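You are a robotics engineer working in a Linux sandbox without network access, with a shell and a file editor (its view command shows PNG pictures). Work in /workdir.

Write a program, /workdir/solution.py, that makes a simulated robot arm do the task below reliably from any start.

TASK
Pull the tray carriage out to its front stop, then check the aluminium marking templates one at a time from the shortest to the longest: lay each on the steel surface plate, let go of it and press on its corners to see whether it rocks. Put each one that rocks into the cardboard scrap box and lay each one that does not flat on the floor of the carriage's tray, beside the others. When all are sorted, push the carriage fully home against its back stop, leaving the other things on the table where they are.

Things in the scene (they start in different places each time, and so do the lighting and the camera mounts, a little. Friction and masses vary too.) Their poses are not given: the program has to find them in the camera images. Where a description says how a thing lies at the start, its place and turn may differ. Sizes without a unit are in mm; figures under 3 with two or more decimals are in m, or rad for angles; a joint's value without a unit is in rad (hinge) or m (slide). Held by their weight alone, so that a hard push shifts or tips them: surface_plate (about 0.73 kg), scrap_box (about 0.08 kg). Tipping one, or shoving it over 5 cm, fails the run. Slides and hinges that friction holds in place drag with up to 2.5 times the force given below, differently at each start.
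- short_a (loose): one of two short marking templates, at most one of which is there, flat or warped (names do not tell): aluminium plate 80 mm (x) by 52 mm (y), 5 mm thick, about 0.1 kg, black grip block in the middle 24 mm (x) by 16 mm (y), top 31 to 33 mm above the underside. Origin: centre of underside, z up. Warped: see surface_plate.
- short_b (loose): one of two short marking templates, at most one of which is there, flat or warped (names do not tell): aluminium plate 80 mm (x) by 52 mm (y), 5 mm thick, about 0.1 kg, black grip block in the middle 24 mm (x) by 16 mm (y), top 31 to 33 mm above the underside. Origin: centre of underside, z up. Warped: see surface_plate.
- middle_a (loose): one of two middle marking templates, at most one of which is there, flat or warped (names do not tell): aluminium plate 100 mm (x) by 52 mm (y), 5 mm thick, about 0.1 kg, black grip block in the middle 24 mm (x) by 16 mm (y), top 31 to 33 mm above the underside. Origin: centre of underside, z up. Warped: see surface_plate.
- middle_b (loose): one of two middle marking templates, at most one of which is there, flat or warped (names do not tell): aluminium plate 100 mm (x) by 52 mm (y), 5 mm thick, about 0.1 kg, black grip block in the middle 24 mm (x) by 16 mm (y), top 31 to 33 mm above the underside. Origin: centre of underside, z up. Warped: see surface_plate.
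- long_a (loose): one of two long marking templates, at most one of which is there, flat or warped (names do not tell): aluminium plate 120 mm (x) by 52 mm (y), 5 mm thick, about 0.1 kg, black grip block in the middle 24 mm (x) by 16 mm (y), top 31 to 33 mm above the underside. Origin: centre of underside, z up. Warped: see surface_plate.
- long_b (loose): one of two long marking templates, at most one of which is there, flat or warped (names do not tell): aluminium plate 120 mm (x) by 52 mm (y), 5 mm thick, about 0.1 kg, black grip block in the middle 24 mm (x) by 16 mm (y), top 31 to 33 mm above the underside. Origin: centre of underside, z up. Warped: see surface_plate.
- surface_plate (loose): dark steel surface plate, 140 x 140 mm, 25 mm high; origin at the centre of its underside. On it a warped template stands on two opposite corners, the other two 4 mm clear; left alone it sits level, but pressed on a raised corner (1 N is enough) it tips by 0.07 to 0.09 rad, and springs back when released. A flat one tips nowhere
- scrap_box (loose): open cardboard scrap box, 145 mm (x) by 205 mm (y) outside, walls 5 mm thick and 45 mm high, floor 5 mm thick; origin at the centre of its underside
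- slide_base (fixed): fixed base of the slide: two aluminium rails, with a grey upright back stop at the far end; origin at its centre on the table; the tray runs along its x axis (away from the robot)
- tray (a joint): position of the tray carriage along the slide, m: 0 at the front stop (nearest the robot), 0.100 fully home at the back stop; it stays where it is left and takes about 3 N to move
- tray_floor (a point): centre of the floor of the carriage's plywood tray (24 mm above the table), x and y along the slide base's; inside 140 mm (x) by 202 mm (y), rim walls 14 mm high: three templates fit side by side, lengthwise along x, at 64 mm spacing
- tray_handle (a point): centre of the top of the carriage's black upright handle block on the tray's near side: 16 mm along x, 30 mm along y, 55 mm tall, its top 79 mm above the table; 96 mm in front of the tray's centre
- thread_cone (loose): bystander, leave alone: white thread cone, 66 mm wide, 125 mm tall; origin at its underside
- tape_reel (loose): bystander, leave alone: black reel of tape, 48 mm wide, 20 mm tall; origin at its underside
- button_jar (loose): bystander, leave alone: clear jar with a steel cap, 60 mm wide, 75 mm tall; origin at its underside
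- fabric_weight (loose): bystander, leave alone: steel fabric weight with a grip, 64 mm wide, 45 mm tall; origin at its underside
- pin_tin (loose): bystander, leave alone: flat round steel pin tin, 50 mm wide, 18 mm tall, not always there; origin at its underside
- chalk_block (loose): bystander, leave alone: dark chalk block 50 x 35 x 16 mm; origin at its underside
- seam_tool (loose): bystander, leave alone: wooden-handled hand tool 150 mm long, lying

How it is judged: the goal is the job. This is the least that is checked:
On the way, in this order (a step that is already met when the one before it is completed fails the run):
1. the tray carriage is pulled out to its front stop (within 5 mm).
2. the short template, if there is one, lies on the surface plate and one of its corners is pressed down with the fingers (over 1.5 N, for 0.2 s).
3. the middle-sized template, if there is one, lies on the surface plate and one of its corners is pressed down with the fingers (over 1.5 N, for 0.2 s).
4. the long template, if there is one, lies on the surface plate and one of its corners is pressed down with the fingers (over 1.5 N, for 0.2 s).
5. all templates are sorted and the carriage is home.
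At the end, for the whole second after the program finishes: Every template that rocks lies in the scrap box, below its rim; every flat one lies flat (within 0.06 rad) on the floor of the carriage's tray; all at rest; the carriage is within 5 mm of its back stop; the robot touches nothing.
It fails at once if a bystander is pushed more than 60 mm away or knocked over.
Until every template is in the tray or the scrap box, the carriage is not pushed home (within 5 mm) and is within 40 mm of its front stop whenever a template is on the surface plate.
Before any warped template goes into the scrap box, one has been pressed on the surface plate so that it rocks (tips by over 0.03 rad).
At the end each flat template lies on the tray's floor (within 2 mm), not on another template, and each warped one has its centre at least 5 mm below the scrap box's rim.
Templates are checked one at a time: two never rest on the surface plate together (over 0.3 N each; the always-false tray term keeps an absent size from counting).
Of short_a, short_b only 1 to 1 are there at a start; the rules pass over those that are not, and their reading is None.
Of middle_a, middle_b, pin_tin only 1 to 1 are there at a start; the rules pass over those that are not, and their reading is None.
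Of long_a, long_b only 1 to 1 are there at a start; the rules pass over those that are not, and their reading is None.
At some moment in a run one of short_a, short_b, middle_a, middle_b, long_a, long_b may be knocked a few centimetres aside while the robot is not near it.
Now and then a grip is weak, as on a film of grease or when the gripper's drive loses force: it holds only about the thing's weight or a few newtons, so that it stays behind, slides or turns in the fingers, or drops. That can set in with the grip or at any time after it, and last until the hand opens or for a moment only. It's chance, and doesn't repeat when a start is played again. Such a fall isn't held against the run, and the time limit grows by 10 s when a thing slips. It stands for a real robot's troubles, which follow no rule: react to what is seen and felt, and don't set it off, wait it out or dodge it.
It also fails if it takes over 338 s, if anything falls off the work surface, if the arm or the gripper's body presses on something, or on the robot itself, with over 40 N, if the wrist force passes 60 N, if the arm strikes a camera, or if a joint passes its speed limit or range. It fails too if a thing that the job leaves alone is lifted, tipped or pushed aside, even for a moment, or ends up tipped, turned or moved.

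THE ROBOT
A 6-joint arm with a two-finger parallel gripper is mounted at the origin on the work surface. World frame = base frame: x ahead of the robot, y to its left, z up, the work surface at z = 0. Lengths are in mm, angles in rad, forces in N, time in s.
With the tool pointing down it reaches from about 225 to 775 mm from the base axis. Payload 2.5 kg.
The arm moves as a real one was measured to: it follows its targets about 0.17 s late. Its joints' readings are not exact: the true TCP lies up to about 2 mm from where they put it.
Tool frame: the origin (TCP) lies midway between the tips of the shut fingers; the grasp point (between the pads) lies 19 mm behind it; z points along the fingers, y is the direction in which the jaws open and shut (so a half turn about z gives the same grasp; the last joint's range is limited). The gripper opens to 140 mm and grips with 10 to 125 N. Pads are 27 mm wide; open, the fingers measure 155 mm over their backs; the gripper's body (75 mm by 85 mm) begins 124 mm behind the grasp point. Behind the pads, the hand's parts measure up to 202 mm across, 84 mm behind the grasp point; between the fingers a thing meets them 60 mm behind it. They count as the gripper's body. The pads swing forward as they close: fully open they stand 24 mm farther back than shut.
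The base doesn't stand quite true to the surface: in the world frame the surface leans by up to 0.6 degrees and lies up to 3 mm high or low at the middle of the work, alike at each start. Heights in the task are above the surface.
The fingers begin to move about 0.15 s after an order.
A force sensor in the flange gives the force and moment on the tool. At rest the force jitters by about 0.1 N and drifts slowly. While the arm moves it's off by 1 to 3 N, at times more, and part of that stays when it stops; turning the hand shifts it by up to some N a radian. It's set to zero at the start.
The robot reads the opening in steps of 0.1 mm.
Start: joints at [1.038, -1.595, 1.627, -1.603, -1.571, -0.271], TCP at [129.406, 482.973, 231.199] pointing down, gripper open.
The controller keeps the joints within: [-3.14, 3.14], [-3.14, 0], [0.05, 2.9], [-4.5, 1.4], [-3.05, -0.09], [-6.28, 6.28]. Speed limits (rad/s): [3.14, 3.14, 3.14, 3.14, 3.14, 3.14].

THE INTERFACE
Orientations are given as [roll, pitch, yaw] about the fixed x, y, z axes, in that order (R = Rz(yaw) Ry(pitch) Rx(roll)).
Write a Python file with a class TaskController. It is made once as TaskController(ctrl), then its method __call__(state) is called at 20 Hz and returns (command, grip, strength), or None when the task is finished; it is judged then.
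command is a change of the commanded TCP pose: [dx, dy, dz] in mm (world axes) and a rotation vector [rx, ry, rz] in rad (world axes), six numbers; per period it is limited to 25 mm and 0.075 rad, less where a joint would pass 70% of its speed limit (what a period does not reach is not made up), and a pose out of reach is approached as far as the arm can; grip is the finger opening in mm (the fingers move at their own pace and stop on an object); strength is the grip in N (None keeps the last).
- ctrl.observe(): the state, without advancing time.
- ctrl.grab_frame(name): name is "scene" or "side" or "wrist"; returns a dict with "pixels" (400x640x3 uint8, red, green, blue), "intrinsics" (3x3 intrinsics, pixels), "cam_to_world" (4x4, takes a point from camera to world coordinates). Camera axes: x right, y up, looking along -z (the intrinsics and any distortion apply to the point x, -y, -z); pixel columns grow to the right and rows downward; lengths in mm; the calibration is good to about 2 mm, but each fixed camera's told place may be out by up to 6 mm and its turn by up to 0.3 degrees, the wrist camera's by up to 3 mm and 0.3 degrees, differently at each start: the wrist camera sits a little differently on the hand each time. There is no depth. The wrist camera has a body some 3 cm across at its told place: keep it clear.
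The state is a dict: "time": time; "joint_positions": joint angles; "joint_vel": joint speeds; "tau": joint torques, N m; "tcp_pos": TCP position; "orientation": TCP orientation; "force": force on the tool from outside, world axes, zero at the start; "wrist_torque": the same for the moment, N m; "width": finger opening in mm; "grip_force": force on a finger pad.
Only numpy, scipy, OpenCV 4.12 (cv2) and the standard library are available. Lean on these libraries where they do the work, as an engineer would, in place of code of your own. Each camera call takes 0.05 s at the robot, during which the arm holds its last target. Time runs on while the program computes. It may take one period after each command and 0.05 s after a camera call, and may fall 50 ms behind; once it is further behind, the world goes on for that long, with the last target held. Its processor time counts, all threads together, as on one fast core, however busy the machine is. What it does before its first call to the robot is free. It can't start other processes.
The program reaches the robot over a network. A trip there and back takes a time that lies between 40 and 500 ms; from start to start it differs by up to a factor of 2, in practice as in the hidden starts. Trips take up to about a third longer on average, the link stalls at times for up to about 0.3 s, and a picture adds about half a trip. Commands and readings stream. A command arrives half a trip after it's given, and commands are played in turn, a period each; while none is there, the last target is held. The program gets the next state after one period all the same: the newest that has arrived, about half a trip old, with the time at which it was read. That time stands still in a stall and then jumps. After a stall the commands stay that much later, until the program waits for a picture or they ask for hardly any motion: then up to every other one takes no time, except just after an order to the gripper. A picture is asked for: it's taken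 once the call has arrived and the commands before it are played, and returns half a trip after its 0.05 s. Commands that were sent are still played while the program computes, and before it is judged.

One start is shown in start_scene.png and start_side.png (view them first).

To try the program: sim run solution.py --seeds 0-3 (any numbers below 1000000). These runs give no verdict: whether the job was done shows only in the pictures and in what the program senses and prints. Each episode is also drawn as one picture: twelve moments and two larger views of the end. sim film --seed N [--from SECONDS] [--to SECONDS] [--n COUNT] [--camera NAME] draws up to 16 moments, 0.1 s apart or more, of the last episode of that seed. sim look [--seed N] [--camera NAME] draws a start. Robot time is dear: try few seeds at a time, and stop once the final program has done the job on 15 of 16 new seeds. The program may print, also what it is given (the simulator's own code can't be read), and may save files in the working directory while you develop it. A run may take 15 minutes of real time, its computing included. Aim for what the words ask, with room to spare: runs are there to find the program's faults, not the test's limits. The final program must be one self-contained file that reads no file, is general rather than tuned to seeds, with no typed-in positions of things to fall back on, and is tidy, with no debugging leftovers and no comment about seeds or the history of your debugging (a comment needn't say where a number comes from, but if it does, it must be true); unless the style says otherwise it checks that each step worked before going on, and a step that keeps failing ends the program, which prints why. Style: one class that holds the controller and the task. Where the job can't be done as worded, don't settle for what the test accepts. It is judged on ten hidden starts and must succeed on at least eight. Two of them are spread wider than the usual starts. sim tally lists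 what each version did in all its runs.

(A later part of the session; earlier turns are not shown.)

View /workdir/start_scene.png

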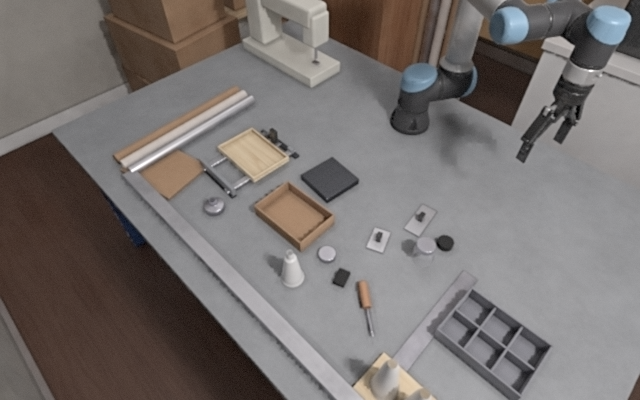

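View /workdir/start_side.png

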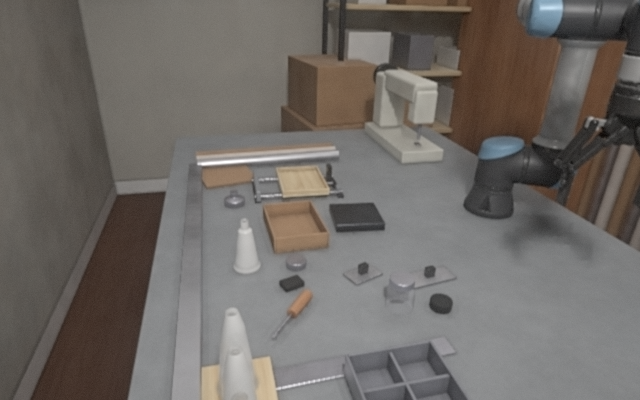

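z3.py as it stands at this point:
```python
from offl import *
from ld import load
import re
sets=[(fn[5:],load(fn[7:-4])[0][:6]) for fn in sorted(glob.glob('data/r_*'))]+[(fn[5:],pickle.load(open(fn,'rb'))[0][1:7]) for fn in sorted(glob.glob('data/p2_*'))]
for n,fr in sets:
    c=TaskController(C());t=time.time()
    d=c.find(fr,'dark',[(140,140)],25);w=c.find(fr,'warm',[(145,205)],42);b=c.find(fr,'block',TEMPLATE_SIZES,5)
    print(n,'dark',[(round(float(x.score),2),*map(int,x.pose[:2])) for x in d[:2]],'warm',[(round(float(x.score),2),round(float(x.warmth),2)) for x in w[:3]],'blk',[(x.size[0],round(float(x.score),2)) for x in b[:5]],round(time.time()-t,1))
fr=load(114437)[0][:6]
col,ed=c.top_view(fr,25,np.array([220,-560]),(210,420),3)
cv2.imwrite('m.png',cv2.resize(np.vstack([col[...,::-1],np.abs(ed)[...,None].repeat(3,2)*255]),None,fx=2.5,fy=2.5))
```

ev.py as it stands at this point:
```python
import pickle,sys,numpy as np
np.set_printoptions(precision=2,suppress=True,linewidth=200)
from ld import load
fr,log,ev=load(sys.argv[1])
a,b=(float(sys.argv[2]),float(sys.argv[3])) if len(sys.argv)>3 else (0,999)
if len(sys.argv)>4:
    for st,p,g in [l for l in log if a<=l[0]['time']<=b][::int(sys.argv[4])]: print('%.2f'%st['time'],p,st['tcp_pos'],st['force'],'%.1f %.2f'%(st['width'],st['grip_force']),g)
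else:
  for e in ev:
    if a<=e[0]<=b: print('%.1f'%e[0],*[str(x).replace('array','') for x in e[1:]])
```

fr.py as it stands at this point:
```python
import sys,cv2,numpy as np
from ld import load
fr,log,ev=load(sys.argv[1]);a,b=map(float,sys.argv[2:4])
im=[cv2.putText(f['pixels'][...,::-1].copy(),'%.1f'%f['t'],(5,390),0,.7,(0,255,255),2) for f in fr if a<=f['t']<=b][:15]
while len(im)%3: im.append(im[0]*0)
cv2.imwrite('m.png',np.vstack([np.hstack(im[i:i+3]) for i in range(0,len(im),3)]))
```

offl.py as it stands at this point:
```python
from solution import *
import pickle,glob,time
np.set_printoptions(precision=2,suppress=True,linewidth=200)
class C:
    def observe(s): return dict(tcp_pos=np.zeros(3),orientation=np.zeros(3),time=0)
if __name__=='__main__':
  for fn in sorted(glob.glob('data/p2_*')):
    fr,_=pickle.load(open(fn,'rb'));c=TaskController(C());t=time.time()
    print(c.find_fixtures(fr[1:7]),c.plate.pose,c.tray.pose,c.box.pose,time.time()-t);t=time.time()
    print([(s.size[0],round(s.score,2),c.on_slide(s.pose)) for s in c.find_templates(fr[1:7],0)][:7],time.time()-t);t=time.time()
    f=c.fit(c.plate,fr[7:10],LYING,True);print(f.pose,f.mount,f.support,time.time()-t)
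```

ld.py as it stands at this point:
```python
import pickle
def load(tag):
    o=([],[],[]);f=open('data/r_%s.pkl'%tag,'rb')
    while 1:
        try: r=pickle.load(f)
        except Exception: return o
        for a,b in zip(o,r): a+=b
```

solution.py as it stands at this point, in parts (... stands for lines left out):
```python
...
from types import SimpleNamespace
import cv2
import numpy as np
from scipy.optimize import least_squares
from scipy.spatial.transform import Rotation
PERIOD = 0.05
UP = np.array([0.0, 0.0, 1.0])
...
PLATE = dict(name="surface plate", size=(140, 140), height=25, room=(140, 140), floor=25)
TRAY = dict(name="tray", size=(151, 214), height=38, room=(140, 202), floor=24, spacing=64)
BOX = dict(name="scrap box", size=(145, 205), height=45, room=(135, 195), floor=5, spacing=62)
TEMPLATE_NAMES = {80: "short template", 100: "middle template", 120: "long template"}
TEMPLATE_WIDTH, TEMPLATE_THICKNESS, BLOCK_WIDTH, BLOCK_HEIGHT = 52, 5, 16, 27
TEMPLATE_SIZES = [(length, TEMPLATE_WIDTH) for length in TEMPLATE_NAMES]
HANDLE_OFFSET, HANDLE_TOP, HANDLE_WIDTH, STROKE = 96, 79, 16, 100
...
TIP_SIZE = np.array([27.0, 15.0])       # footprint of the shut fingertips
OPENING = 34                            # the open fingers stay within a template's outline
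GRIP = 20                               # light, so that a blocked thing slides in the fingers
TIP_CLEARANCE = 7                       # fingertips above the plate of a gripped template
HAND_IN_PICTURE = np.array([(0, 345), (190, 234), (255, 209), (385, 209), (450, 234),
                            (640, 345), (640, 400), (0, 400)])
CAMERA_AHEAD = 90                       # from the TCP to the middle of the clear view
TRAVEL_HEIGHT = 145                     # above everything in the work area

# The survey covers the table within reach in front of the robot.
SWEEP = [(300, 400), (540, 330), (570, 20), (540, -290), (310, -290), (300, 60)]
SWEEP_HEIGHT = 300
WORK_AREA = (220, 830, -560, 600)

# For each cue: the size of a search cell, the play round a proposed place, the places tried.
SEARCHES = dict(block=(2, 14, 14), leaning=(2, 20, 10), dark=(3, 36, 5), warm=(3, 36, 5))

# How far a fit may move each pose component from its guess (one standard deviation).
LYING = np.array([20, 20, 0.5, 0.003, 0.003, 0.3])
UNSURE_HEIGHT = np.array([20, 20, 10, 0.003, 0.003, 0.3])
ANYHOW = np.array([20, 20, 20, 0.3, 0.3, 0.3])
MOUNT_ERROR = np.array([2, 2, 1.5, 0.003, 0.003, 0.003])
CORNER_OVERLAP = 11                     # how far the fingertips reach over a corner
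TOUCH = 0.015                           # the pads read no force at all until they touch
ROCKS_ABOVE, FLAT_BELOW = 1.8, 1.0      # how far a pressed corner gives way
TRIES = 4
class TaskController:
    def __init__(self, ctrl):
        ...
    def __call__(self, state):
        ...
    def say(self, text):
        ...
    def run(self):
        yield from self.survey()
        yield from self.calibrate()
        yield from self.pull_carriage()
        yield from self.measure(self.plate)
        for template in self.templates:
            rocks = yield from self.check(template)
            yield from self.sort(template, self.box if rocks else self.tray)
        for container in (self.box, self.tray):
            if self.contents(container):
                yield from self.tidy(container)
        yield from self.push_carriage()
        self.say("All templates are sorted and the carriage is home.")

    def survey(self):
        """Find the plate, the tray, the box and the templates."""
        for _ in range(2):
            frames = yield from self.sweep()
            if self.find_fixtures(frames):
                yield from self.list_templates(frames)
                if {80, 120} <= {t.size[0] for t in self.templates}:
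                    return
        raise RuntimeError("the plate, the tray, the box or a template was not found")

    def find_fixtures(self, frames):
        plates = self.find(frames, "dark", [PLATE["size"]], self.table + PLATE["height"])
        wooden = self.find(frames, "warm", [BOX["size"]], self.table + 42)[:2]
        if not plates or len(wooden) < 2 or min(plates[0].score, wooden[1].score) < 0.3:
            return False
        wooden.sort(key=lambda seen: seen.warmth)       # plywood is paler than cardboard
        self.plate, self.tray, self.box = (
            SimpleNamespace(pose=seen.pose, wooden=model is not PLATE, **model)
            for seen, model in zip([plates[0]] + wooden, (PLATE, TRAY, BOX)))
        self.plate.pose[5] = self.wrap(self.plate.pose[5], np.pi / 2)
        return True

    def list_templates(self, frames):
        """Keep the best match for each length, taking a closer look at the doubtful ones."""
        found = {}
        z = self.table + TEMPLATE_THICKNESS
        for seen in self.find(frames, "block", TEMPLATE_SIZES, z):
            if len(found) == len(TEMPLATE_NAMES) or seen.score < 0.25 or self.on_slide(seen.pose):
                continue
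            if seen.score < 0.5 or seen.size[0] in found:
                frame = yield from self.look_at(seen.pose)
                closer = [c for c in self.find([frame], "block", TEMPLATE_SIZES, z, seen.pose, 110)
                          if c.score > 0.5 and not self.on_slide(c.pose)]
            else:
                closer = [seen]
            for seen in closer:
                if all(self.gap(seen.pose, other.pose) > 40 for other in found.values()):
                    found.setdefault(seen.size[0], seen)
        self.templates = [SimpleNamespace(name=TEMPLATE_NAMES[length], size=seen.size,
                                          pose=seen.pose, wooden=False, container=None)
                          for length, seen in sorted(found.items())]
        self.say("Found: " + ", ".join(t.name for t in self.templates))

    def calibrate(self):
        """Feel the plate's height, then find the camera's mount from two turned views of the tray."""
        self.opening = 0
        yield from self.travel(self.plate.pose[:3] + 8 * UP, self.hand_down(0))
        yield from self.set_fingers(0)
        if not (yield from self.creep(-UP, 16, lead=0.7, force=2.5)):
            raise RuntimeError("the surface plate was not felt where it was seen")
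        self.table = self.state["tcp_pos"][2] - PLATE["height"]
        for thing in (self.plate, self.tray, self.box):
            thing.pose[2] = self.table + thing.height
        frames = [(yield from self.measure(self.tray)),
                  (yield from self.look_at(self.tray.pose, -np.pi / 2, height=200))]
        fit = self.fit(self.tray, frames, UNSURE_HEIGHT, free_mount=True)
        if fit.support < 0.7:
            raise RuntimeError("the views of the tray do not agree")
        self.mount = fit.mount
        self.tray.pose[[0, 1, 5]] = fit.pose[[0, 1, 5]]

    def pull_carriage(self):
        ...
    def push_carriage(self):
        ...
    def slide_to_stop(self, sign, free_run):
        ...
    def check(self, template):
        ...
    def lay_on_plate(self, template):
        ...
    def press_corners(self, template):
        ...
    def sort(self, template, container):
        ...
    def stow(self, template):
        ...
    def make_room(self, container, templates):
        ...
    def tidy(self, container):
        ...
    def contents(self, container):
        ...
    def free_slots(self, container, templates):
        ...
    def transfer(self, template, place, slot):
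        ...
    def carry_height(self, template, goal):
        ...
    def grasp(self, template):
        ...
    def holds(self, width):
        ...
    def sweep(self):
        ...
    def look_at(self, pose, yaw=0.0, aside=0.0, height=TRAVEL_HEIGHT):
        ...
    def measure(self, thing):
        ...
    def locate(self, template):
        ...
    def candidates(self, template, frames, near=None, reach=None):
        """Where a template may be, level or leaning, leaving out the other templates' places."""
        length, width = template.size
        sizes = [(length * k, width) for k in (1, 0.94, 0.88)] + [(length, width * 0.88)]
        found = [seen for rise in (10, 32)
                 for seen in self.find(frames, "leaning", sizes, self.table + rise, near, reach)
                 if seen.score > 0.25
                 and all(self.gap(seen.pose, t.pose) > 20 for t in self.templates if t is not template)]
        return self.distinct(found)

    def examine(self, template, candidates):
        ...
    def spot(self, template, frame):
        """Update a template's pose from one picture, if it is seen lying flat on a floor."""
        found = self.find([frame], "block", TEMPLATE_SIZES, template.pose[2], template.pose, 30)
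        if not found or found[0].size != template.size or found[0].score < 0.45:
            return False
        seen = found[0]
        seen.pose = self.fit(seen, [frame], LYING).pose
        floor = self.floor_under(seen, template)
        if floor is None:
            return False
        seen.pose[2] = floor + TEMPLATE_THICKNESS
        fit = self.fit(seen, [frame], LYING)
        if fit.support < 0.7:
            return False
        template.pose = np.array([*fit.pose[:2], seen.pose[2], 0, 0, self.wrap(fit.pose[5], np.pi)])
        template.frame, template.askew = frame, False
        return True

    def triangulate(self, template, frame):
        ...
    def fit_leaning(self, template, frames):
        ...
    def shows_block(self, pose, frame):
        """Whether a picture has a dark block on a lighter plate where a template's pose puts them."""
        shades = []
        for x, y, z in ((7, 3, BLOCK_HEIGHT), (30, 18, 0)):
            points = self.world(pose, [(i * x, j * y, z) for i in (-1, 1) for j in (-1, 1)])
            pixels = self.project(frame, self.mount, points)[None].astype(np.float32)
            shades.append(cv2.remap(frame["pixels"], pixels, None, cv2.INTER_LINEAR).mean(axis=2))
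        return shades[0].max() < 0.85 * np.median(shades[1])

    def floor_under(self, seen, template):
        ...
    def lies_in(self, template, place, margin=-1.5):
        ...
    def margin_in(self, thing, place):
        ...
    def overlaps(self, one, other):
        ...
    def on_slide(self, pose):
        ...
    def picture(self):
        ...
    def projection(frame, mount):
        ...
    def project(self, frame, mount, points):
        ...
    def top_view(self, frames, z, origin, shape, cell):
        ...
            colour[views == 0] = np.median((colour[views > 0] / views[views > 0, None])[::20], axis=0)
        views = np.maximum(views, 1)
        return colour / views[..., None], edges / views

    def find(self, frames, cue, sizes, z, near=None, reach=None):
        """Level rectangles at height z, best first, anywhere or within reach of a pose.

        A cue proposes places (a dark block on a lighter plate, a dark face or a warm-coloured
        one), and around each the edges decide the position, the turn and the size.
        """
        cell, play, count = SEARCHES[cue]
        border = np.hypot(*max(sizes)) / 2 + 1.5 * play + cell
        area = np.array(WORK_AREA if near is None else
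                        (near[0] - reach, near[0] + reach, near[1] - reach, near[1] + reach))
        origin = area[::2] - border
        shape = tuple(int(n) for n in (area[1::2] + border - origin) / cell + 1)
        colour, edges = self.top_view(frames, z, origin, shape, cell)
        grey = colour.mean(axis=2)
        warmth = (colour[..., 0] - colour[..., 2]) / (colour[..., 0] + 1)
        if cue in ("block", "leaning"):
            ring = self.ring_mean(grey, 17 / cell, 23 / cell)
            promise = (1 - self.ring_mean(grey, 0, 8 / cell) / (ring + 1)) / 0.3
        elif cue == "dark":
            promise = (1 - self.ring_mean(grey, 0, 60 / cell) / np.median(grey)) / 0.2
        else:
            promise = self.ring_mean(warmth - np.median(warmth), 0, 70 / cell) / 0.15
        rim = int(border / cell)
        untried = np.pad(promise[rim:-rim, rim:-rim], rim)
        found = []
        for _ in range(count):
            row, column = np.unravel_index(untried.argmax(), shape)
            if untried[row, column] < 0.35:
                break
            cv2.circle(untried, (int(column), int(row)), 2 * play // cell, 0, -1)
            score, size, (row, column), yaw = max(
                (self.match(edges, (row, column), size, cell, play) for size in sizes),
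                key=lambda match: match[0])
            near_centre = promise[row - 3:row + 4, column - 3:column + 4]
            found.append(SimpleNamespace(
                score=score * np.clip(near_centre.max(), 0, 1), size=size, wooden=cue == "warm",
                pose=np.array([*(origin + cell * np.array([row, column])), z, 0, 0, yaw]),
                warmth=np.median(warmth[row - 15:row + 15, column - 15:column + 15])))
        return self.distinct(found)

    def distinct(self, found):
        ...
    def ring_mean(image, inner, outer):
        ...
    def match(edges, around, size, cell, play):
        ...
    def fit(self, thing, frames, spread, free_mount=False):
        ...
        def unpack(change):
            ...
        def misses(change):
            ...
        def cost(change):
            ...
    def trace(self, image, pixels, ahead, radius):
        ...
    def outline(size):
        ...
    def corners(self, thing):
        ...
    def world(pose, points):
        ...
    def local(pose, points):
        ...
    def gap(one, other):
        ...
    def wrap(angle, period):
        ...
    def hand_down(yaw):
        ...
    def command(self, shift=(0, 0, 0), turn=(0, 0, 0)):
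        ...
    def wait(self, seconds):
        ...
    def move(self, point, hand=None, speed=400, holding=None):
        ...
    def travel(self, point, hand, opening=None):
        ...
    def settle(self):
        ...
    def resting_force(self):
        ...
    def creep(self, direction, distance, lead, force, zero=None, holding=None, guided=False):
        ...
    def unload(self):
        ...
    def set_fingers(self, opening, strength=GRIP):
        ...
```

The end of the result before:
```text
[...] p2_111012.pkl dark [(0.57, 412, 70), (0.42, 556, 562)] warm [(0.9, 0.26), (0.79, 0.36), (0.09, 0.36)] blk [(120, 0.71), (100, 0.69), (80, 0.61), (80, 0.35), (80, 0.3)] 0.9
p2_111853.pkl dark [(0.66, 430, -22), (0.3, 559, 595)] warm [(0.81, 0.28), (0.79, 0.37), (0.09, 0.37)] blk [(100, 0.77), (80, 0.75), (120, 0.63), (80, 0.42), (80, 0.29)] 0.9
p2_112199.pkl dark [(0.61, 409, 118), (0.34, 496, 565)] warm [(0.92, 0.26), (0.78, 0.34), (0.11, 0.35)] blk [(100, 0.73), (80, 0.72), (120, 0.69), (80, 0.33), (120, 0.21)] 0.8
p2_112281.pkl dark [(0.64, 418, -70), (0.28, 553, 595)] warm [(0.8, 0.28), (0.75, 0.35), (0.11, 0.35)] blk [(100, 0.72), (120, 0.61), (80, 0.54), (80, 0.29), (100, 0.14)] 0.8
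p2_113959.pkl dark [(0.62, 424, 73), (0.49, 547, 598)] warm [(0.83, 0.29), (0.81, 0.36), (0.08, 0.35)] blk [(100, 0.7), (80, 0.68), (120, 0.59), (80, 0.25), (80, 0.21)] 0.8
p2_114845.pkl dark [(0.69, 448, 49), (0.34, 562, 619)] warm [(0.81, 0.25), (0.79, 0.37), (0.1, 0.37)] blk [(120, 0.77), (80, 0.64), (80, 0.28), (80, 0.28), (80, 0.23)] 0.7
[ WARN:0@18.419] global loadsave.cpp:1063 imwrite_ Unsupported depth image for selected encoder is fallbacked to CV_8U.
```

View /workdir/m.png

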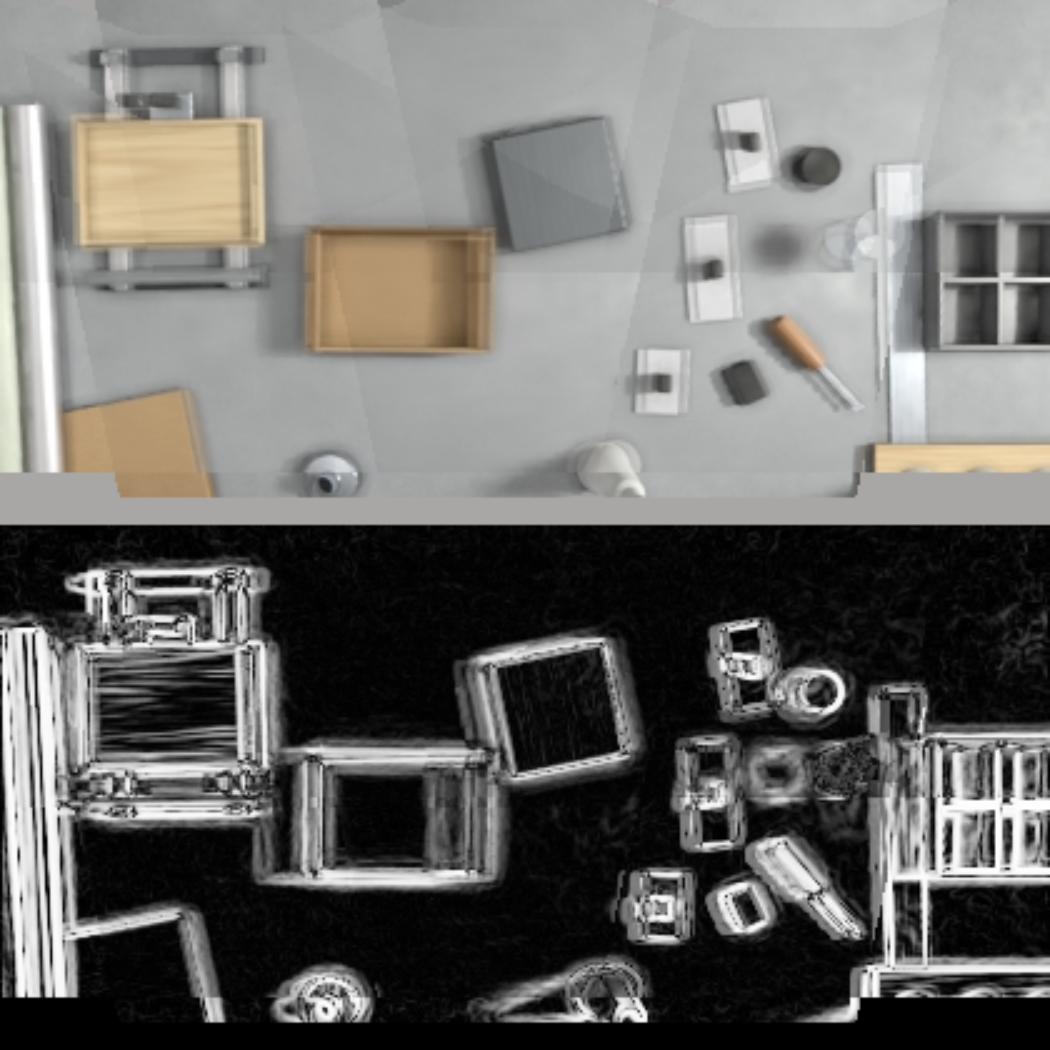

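```bash
cd /workdir; python3 - <<'E'
s=open('solution.py').read()
def cut(a,b,new):
    global s
    i=s.index(a);j=s.index(b,i);s=s[:i]+new+s[j:]
def rep(a,b):
    global s
    assert s.count(a)==1,(a,s.count(a));s=s.replace(a,b)
rep('''            promise = (1 - self.ring_mean(grey, 0, 60 / cell) / np.median(grey)) / 0.2
''','''            dark = np.clip((1 - grey / np.median(grey)) / 0.12, 0, 1) * (warmth < 0.15)
            promise = self.ring_mean(dark * (1 - np.abs(edges)), 0, 60 / cell) / 0.8
''')
rep("(a dark block on a lighter plate, a dark face or a warm-coloured\n        one)","(a dark block on a lighter plate, a smooth dark face or a warm-\n        coloured one)")
cut("    def survey(self","    def find_fixtures",'''    def survey(self):
        """Find the plate, the tray, the box and the templates."""
        for _ in range(3):
            frames = yield from self.sweep()
            if self.find_fixtures(frames) and (yield from self.list_templates(frames)):
                self.say("Found: " + ", ".join(t.name for t in self.templates))
                return
        raise RuntimeError("the plate, the tray, the box or a template was not found")

''')
cut("    def list_templates","    def calibrate",'''    def list_templates(self, frames):
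        """Take a close look at each possible template; true if the set found is a whole one."""
        z = self.table + TEMPLATE_THICKNESS
        found, vanished = {}, False
        for seen in self.find(frames, "block", TEMPLATE_SIZES, z):
            if len(found) == len(TEMPLATE_SIZES) or seen.score < 0.25:
                break
            if self.on_slide(seen.pose) or np.hypot(*seen.pose[:2]) > REACH:
                continue
            frame = yield from self.look_at(seen.pose)
            closer = self.find([frame], "block", TEMPLATE_SIZES, z, seen.pose, 25)
            if not closer or closer[0].score < 0.5:
                vanished = vanished or seen.score > 0.5
            elif all(self.gap(closer[0].pose, other.pose) > 40 for other in found.values()):
                found.setdefault(closer[0].size, closer[0])
        self.templates = [SimpleNamespace(name=TEMPLATE_NAMES[size[0]], size=size, pose=seen.pose,
                                          wooden=False, container=None)
                          for size, seen in sorted(found.items())]
        short, middle, long = (size in found for size in TEMPLATE_SIZES)
        return short and long and (middle or not vanished)

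''')
rep("WORK_AREA = (220, 830, -560, 600)\n","WORK_AREA = (220, 830, -560, 600)\nREACH = 775\n")
rep('''        self.opening = 0
        yield from self.travel(self.plate.pose[:3] + 8 * UP, self.hand_down(0))''','''        yield from self.measure(self.plate)
        yield from self.travel(self.plate.pose[:3] + 8 * UP, self.hand_down(0), opening=0)''')
rep("if seen.score > 0.25\n","if seen.score > 0.25 and np.hypot(*seen.pose[:2]) < REACH\n")
open('solution.py','w').write(s)
E
python3 z3.py 2>&1 | cut -c1-70;  cat solution.py devtail.py > dev.py; sim run dev.py --seeds 29,3,2,11
```

```text
[ WARN:0@18.531] global loadsave.cpp:1063 imwrite_ Unsupported depth i
r_111553.pkl dark [(0.68, 481, 46), (0.13, 727, -166)] warm [(0.82, 0.
r_111795.pkl dark [(0.65, 484, 46), (0.29, 484, 616)] warm [(0.87, 0.2
r_112172.pkl dark [(0.65, 427, -31), (0.03, 397, -136)] warm [(0.88, 0
r_112199.pkl dark [(0.59, 409, 118)] warm [(0.88, 0.26), (0.78, 0.35),
r_112281.pkl dark [(0.61, 415, -73)] warm [(0.8, 0.28), (0.75, 0.35), 
r_112770.pkl dark [(0.66, 445, -46), (0.03, 196, -418)] warm [(0.8, 0.
r_113150.pkl dark [(0.64, 481, -25), (0.07, 448, -118)] warm [(0.85, 0
r_113394.pkl dark [(0.76, 415, -46), (0.02, 187, -418)] warm [(0.83, 0
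r_113410.pkl dark [(0.66, 463, 70), (0.14, 703, -112)] warm [(0.85, 0.
r_113470.pkl dark [(0.58, 487, -10), (0.03, 193, -424)] warm [(0.85, 0
r_114404.pkl dark [(0.61, 427, 40), (0.07, 649, -424)] warm [(0.84, 0.
r_114437.pkl dark [(0.66, 436, 109), (0.1, 307, -355)] warm [(0.84, 0.
r_114845.pkl dark [(0.69, 448, 49), (0.08, 745, -109)] warm [(0.81, 0.
p2_111012.pkl dark [(0.57, 412, 70), (0.04, 406, -37)] warm [(0.9, 0.2
p2_111853.pkl dark [(0.66, 430, -22), (0.03, 325, -40)] warm [(0.81, 0
p2_112199.pkl dark [(0.61, 409, 118)] warm [(0.92, 0.26), (0.78, 0.34)
p2_112281.pkl dark [(0.64, 418, -70), (0.01, 241, -16)] warm [(0.8, 0.
p2_113959.pkl dark [(0.62, 424, 73), (0.01, 229, 25)] warm [(0.83, 0.2
p2_114845.pkl dark [(0.69, 448, 49), (0.02, 232, -10)] warm [(0.81, 0.
seed 29: ran (228.58 s, 1.59 s of it while the program computed)
  peaks (forces smoothed over 0.04 s; joint_speed as a share of its limit): {'wrist_N': 26.23, 'joint_speed': 0.46}
  printed:
    tag 114437
    [  16.9] Found: short template, middle template, long template
    [  46.4] The carriage is at its front stop.
    [  83.6] The corners of the short template give [0.2 0.1 0.2 0.2] mm.
    [ 102.4] The short template lies in the tray.
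    [ 139.4] The corners of the middle template give [0.2 0.2 0.2 0.2] mm.
    [ 158.2] The middle template lies in the tray.
    [ 194.0] The corners of the long template give [0.1 0.1 0.1 0.2] mm.
    [ 211.1] The long template lies in the tray.
    [ 227.1] All templates are sorted and the carriage is home.
seed 3: ran (237.15 s, 2.22 s of it while the program computed)
  peaks (forces smoothed over 0.04 s; joint_speed as a share of its limit): {'wrist_N': 31.36, 'joint_speed': 0.46}
  printed:
    tag 113394
    [  16.6] Found: short template, middle template, long template
    [  41.6] The carriage is at its front stop.
    [  49.9] The short template slipped from the fingers.
    [  86.4] The corners of the short template give [0.7 3.4 0.7 3.4] mm.
    [ 104.8] The short template lies in the scrap box.
    [ 140.3] The corners of the middle template give [0.7 3.6 0.8 3.5] mm.
    [ 159.0] The middle template lies in the scrap box.
    [ 198.5] The corners of the long template give [0.7 3.6 0.9 3.6] mm.
    [ 217.3] The long template lies in the scrap box.
    [ 235.6] All templates are sorted and the carriage is home.
seed 2: ran (168.25 s, 1.18 s of it while the program computed)
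  peaks (forces smoothed over 0.04 s; joint_speed as a share of its limit): {'wrist_N': 33.18, 'joint_speed': 0.46}
  printed:
    tag 113470
    [  18.9] Found: short template, long template
    [  46.4] The carriage is at its front stop.
    [  81.6] The corners of the short template give [0.6 3.5 0.7 3.6] mm.
    [  98.5] The short template lies in the scrap box.
    [ 133.0] The corners of the long template give [0.7 3.7 0.8 3.8] mm.
    [ 150.3] The long template lies in the scrap box.
    [ 166.7] All templates are sorted and the carriage is home.
seed 11: ran (242.26 s, 2.75 s of it while the program computed)
  peaks (forces smoothed over 0.04 s; joint_speed as a share of its limit): {'wrist_N': 31.73, 'joint_speed': 0.45}
  printed:
    tag 111012
    [  16.6] Found: short template, middle template, long template
    [  43.0] The carriage is at its front stop.
    [  78.8] The corners of the short template give [0.2 0.1 0.1 0.2] mm.
    [  96.4] The short template lies in the tray.
    [ 103.6] The middle template slipped from the fingers.
    [ 138.7] The corners of the middle template give [0.7 3.4 0.8 3.6] mm.
    [ 157.0] The middle template lies in the scrap box.
    [ 203.9] The corners of the long template give [0.2 0.2 0.1 0.2] mm.
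    [ 221.6] The long template lies in the tray.
    [ 240.7] All templates are sorted and the carriage is home.
seed 2 drawn, picture: /workdir/pics/film_35_2.png
seed 3 drawn, picture: /workdir/pics/film_35_3.png
seed 11 drawn, picture: /workdir/pics/film_35_11.png
seed 29 drawn, picture: /workdir/pics/film_35_29.png
4 run
```

```bash
cd /workdir; python3 ev.py 111012 157 186 | grep -v ' 3 20.0' | cut -c1-220; for s in 2 11; do sim film --seed $s --from 0 --to 400 --n 2 --camera scene; done; python3 fr.py 111012 157 186; python3 -c "
import cv2,glob
for f in glob.glob('pics/part_*'): print(f,cv2.imread(f).shape)"
```

View /workdir/m.png

```text
159.8 find block [(120, 0.18, ([441.83, 407.83,  -0.26])), (100, 0.05, ([403.83, 403.83,   1.31]))]
161.3 find leaning [(120, 0.77, ([446.83, 424.83,   0.  ])), (112.8, 0.27, ([486.83, 398.83,  -0.37])), (120, 0.17, ([350.83, 516.83,   0.37])), (105.6, 0.16, ([308.83, 482.83,   0.99])), (120, 0.14, ([404.83, 520.83,   
161.3 find leaning [(112.8, 0.83, ([446.83, 424.83,   0.  ])), (105.6, 0.23, ([482.83, 400.83,  -0.37])), (120, 0.22, ([510.83, 558.83,   1.47])), (105.6, 0.18, ([340.83, 474.83,  -0.89])), (120, 0.16, ([346.83, 510.83, 
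163.1 find block [(120, 0.39, ([454.44, 426.44,   0.05]))]
163.1 find leaning [(120, 0.77, ([448.44, 426.44,   0.  ]))]
163.1 find leaning [(112.8, 0.68, ([446.44, 424.44,   0.  ]))]
168.8 fit (120, 52) 1 0.5 [451.09 425.02   3.01  -0.01   0.03   0.  ] [449.95 424.79   3.09  -0.01   0.03   0.01] 1.0 
170.3 creep 1 False 3.2 9.79 [451.26 425.07  10.22]
177.6 creep 3.5 False 1.8 19.94 [414.58  74.99  43.99]
179.4 creep 0.7 True 2.6 5.91 [414.68  74.98  37.03]
184.7 find block [(120, 0.98, ([414.29,  76.58,   0.16])), (100, 0.15, ([444.29,  32.58,  -0.05])), (100, 0.08, ([370.29,  90.58,   1.47]))]
184.7 fit (120, 52) 1 0.5 [414.29  76.58  31.93   0.     0.     0.16] [414.33  76.11  31.77  -0.     0.     0.17] 1.0 
184.7 fit (120, 52) 1 0.5 [414.33  76.11  31.93  -0.     0.     0.17] [414.35  76.09  31.77  -0.     0.     0.17] 1.0 
picture: /workdir/pics/part_3_2.png
picture: /workdir/pics/part_4_11.png
pics/part_3_2.png (450, 1200, 3)
pics/part_0_0.png (675, 1200, 3)
pics/part_2_29.png (900, 1200, 3)
pics/part_1_1.png (900, 1200, 3)
pics/part_4_11.png (450, 1200, 3)
```

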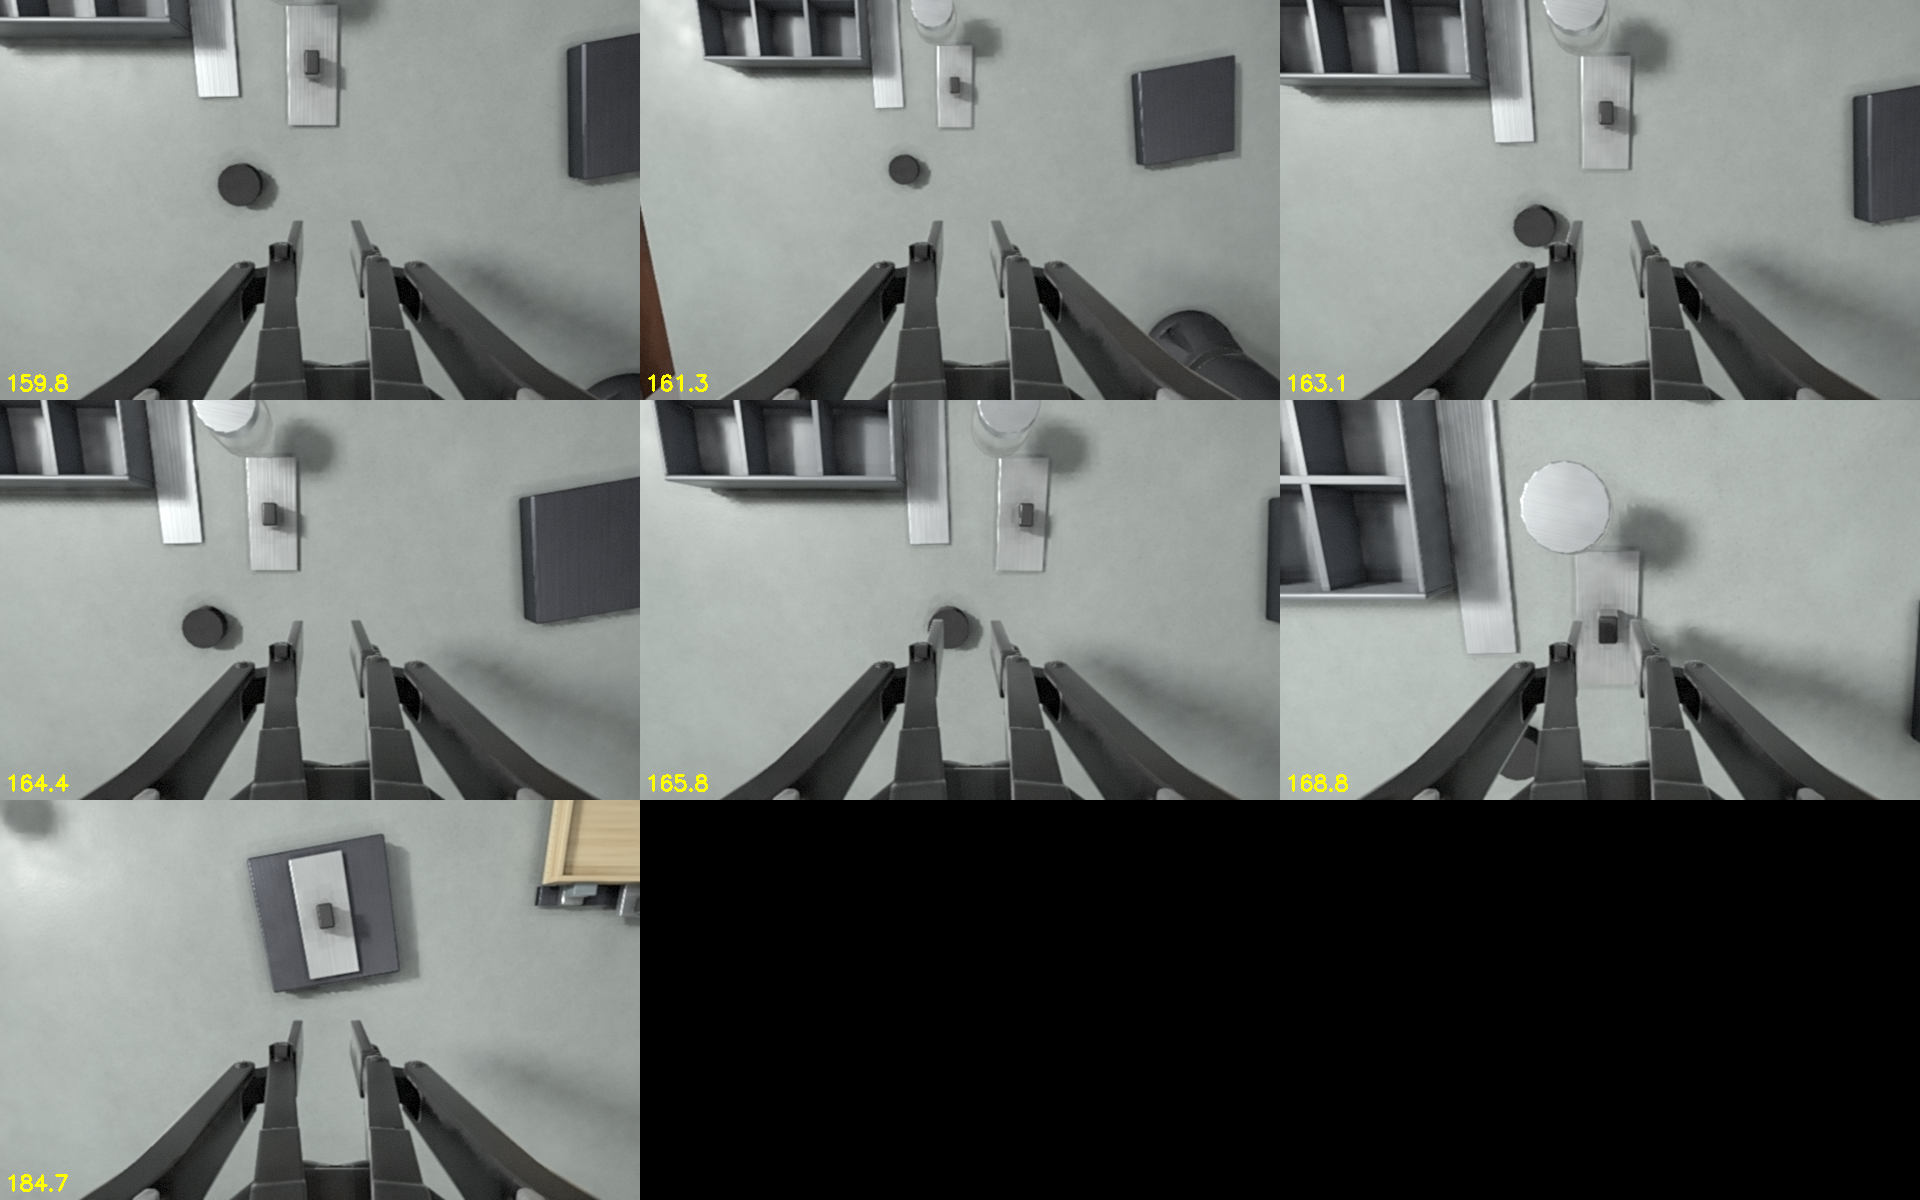

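```bash
cd /workdir; python3 - <<'E'
s=open('solution.py').read()
def rep(a,b):
    global s
    assert s.count(a)==1,(a,s.count(a));s=s.replace(a,b)
rep('''        found = self.find([frame], "block", TEMPLATE_SIZES, template.pose[2], template.pose, 30)
''','''        floor = self.floor_under(template, template)
        z = template.pose[2] if floor is None else floor + TEMPLATE_THICKNESS
        found = self.find([frame], "block", TEMPLATE_SIZES, z, template.pose, 30)
''')
rep("(30, 18, 0))","(30, 12, 0))")
open('solution.py','w').write(s)
E
cat > z4.py <<'E'
from offl import *
from ld import load
c=TaskController(C());H=[];S=[];M=[];Rr=[]
for fn in sorted(glob.glob('data/r_*')):
    fr,log,ev=load(fn[7:-4])
    for k,e in enumerate(ev):
        if e[1]=='find' and e[2]=='block' and e[3] and k+1<len(ev) and ev[k+1][1]=='fit' and ev[k+1][0]==e[0]: S.append(e[3][0][1])
        if e[1]=='fit' and e[3]==1:
            f=min(fr,key=lambda f:abs(f['t']-e[0]));c.mount=f['mount']
            if e[2][1]!=52: M.append(e[7])
            elif f['cam_to_world'][2,3]<320:
                H.append((e[7],c.gap(e[5],e[6]),c.shows_block(e[5],f)))
            else: Rr.append(e[7])
H=np.array(H);print(len(H),'hover',H[np.argsort(H[:,0])[:8]].tolist(),'gap',np.sort(H[:,1])[-6:],'noblock',H[H[:,2]==0])
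print('spot score',np.sort(S)[:12],len(S),'support',np.sort(Rr)[:12],'fixtures',np.sort(M)[:12])
out=[]
for n in ('part_3_2','part_4_11'):
    im=cv2.imread(f'pics/{n}.png');a,b=im[:,:600],im[:,600:]
    out.append(np.hstack([a,b,np.clip(cv2.absdiff(a,b)*3.,0,255).astype(np.uint8)]))
cv2.imwrite('m.png',np.vstack(out))
E
python3 z4.py
```

View /workdir/m.png

```text
88 hover [[0.8, 5.827628979397756, 0.0], [1.0, 0.9286750600961678, 1.0], [1.0, 0.6633559585360905, 1.0], [1.0, 0.4422824585892949, 1.0], [1.0, 0.09604764330502473, 1.0], [1.0, 1.159303452422415, 1.0], [1.0, 0.21790913231470335, 1.0], [1.0, 0.14226034486884656, 1.0]] gap [1.11 1.15 1.16 1.2  1.2  5.83] noblock [[0.8  5.83 0.  ]]
spot score [0.51 0.51 0.63 0.66 0.68 0.7  0.71 0.72 0.72 0.73 0.73 0.73] 228 support [0.62 0.71 0.74 0.81 0.81 0.81 0.81 0.83 0.83 0.83 0.83 0.83] fixtures [0.66 0.75 0.75 0.77 0.79 0.79 0.8  0.8  0.8  0.82 0.82 0.82]
```

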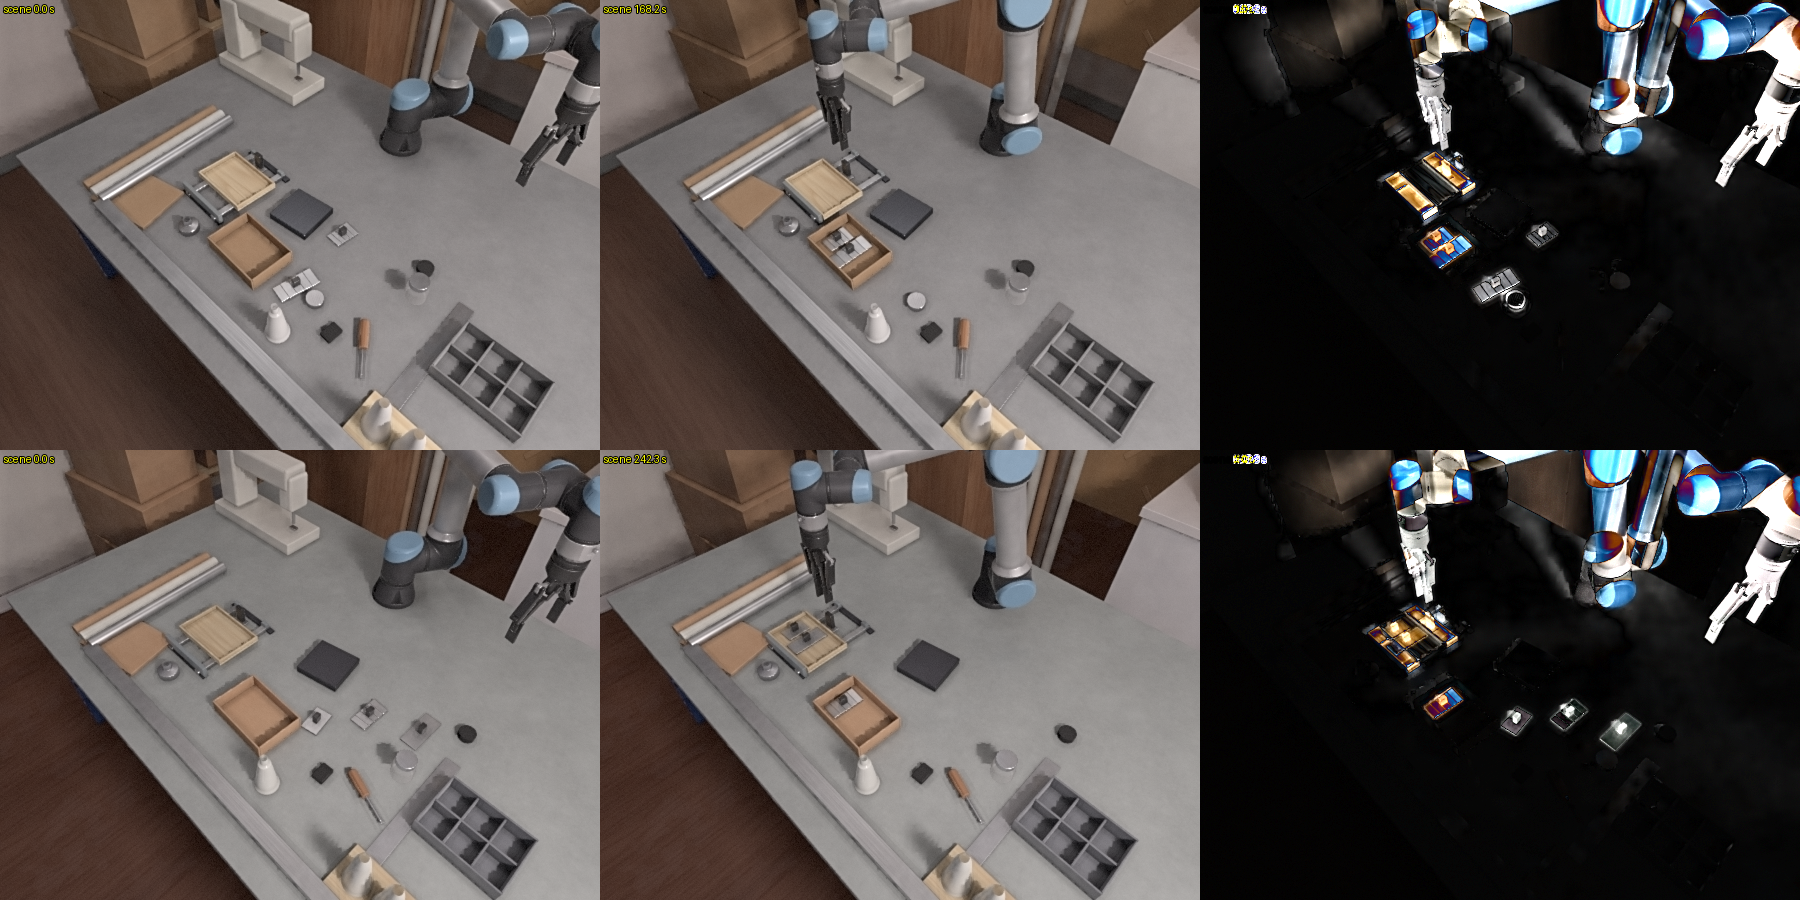

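```bash
cd /workdir; cat > z5.py <<'E'
from offl import *
from ld import load
c=TaskController(C())
fr,log,ev=load(113470);out=[]
for f in fr:
    c.mount=fr[-1]['mount']
    uv=c.project(f,c.mount,np.array([[655,215,18.]]))[0]
    if 30<uv[0]<610 and 20<uv[1]<200:
        col,_=c.top_view([f],19,np.array([560,100]),(400,400),.5);im=col[...,::-1].astype(np.uint8).copy()
        for k in range(0,400,100): cv2.line(im,(k,0),(k,400),(0,255,0));cv2.line(im,(0,k),(400,k),(0,255,0))
        out.append(cv2.putText(im,'%.1f'%f['t'],(5,390),0,.7,(0,0,255),2))
while len(out)%4: out.append(out[0]*0)
cv2.imwrite('m.png',np.vstack([np.hstack(out[i:i+4]) for i in range(0,len(out),4)]))
E
python3 z5.py; python3 ev.py 113470 102 107 4 | cut -c1-120
```

View /workdir/m.png

```text
102.04 [660.   184.93  51.42] [659.92 184.93  52.17] [-1.82 -0.84  0.06] 34.1 0.00 34
102.42 [660.   184.93  45.48] [659.99 184.94  51.42] [-1.7  -0.88  0.3 ] 34.1 0.00 34
102.60 [660.   184.93  27.71] [660.11 184.95  49.48] [-1.34 -0.86  1.16] 34.1 0.00 34
102.80 [660.   184.93  14.17] [660.13 184.96  37.05] [-2.36 -0.67 -0.28] 34.1 0.00 34
103.01 [660.   184.93  13.42] [659.94 184.94  20.22] [-1.69 -0.95 -0.31] 34.1 0.00 34
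103.20 [660.   184.93  13.42] [659.9  184.94  14.18] [-2.09 -0.19  0.16] 34.1 0.00 34
103.41 [660.   184.93  13.42] [659.98 184.95  13.49] [-2.02 -0.67 -0.  ] 34.1 0.00 0
103.61 [660.   184.93  13.42] [660.   184.95  13.43] [-1.7  -0.65  0.28] 22.1 0.00 0
103.81 [660.   184.93  15.12] [660.11 184.92  13.56] [-1.36 -0.53  1.2 ] 14.8 23.01 0
104.02 [660.   184.93  46.75] [659.9  184.92  13.94] [-1.37 -0.53 -1.92] 14.8 22.86 0
104.21 [660.   184.93  91.62] [659.7  184.91  30.16] [-1.96 -0.19 -3.05] 14.8 22.86 0
104.40 [660.   184.93 114.42] [660.24 184.97  68.15] [-1.97  0.01 -1.03] 14.8 22.87 0
104.62 [649.38 172.51 114.42] [660.46 184.94 105.53] [-0.97 -0.34 -0.42] 14.8 22.88 0
104.72 [622.37 140.93 114.42] [659.25 183.8  111.58] [-1.23 -0.14 -1.08] 14.8 22.87 0
105.02 [586.26  98.69 114.42] [643.97 166.13 114.29] [-0.53  1.36 -1.26] 14.8 22.87 0
105.21 [548.32  54.33 114.42] [622.17 140.22 114.4 ] [-1.6   0.72 -2.04] 14.8 22.87 0
105.42 [515.85  16.35 114.42] [586.13  97.42 114.74] [-1.66  0.2  -1.98] 14.8 22.87 0
105.62 [496.13  -6.71 114.42] [549.03  53.93 114.79] [-1.22 -0.29 -0.79] 14.8 22.87 0
105.82 [493.32 -10.   109.12] [517.27  17.16 114.67] [-0.38 -0.43 -1.55] 14.8 22.87 0
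106.01 [493.32 -10.    81.37] [498.69  -4.03 114.5 ] [-1.16 -1.4  -1.15] 14.8 22.87 0
106.21 [493.32 -10.    63.42] [494.11  -9.48 107.11] [-1.46  0.11  0.17] 14.8 22.88 0
106.41 [493.32 -10.    63.42] [493.5   -9.97  82.45] [-1.19 -1.16 -0.68] 14.8 22.87 0
106.62 [493.32 -10.    63.42] [493.17  -9.95  65.79] [-1.42 -0.8  -0.48] 14.8 22.86 0
106.81 [493.32 -10.    63.42] [493.21  -9.96  63.58] [-1.52 -0.65 -0.86] 14.8 22.86 0
```

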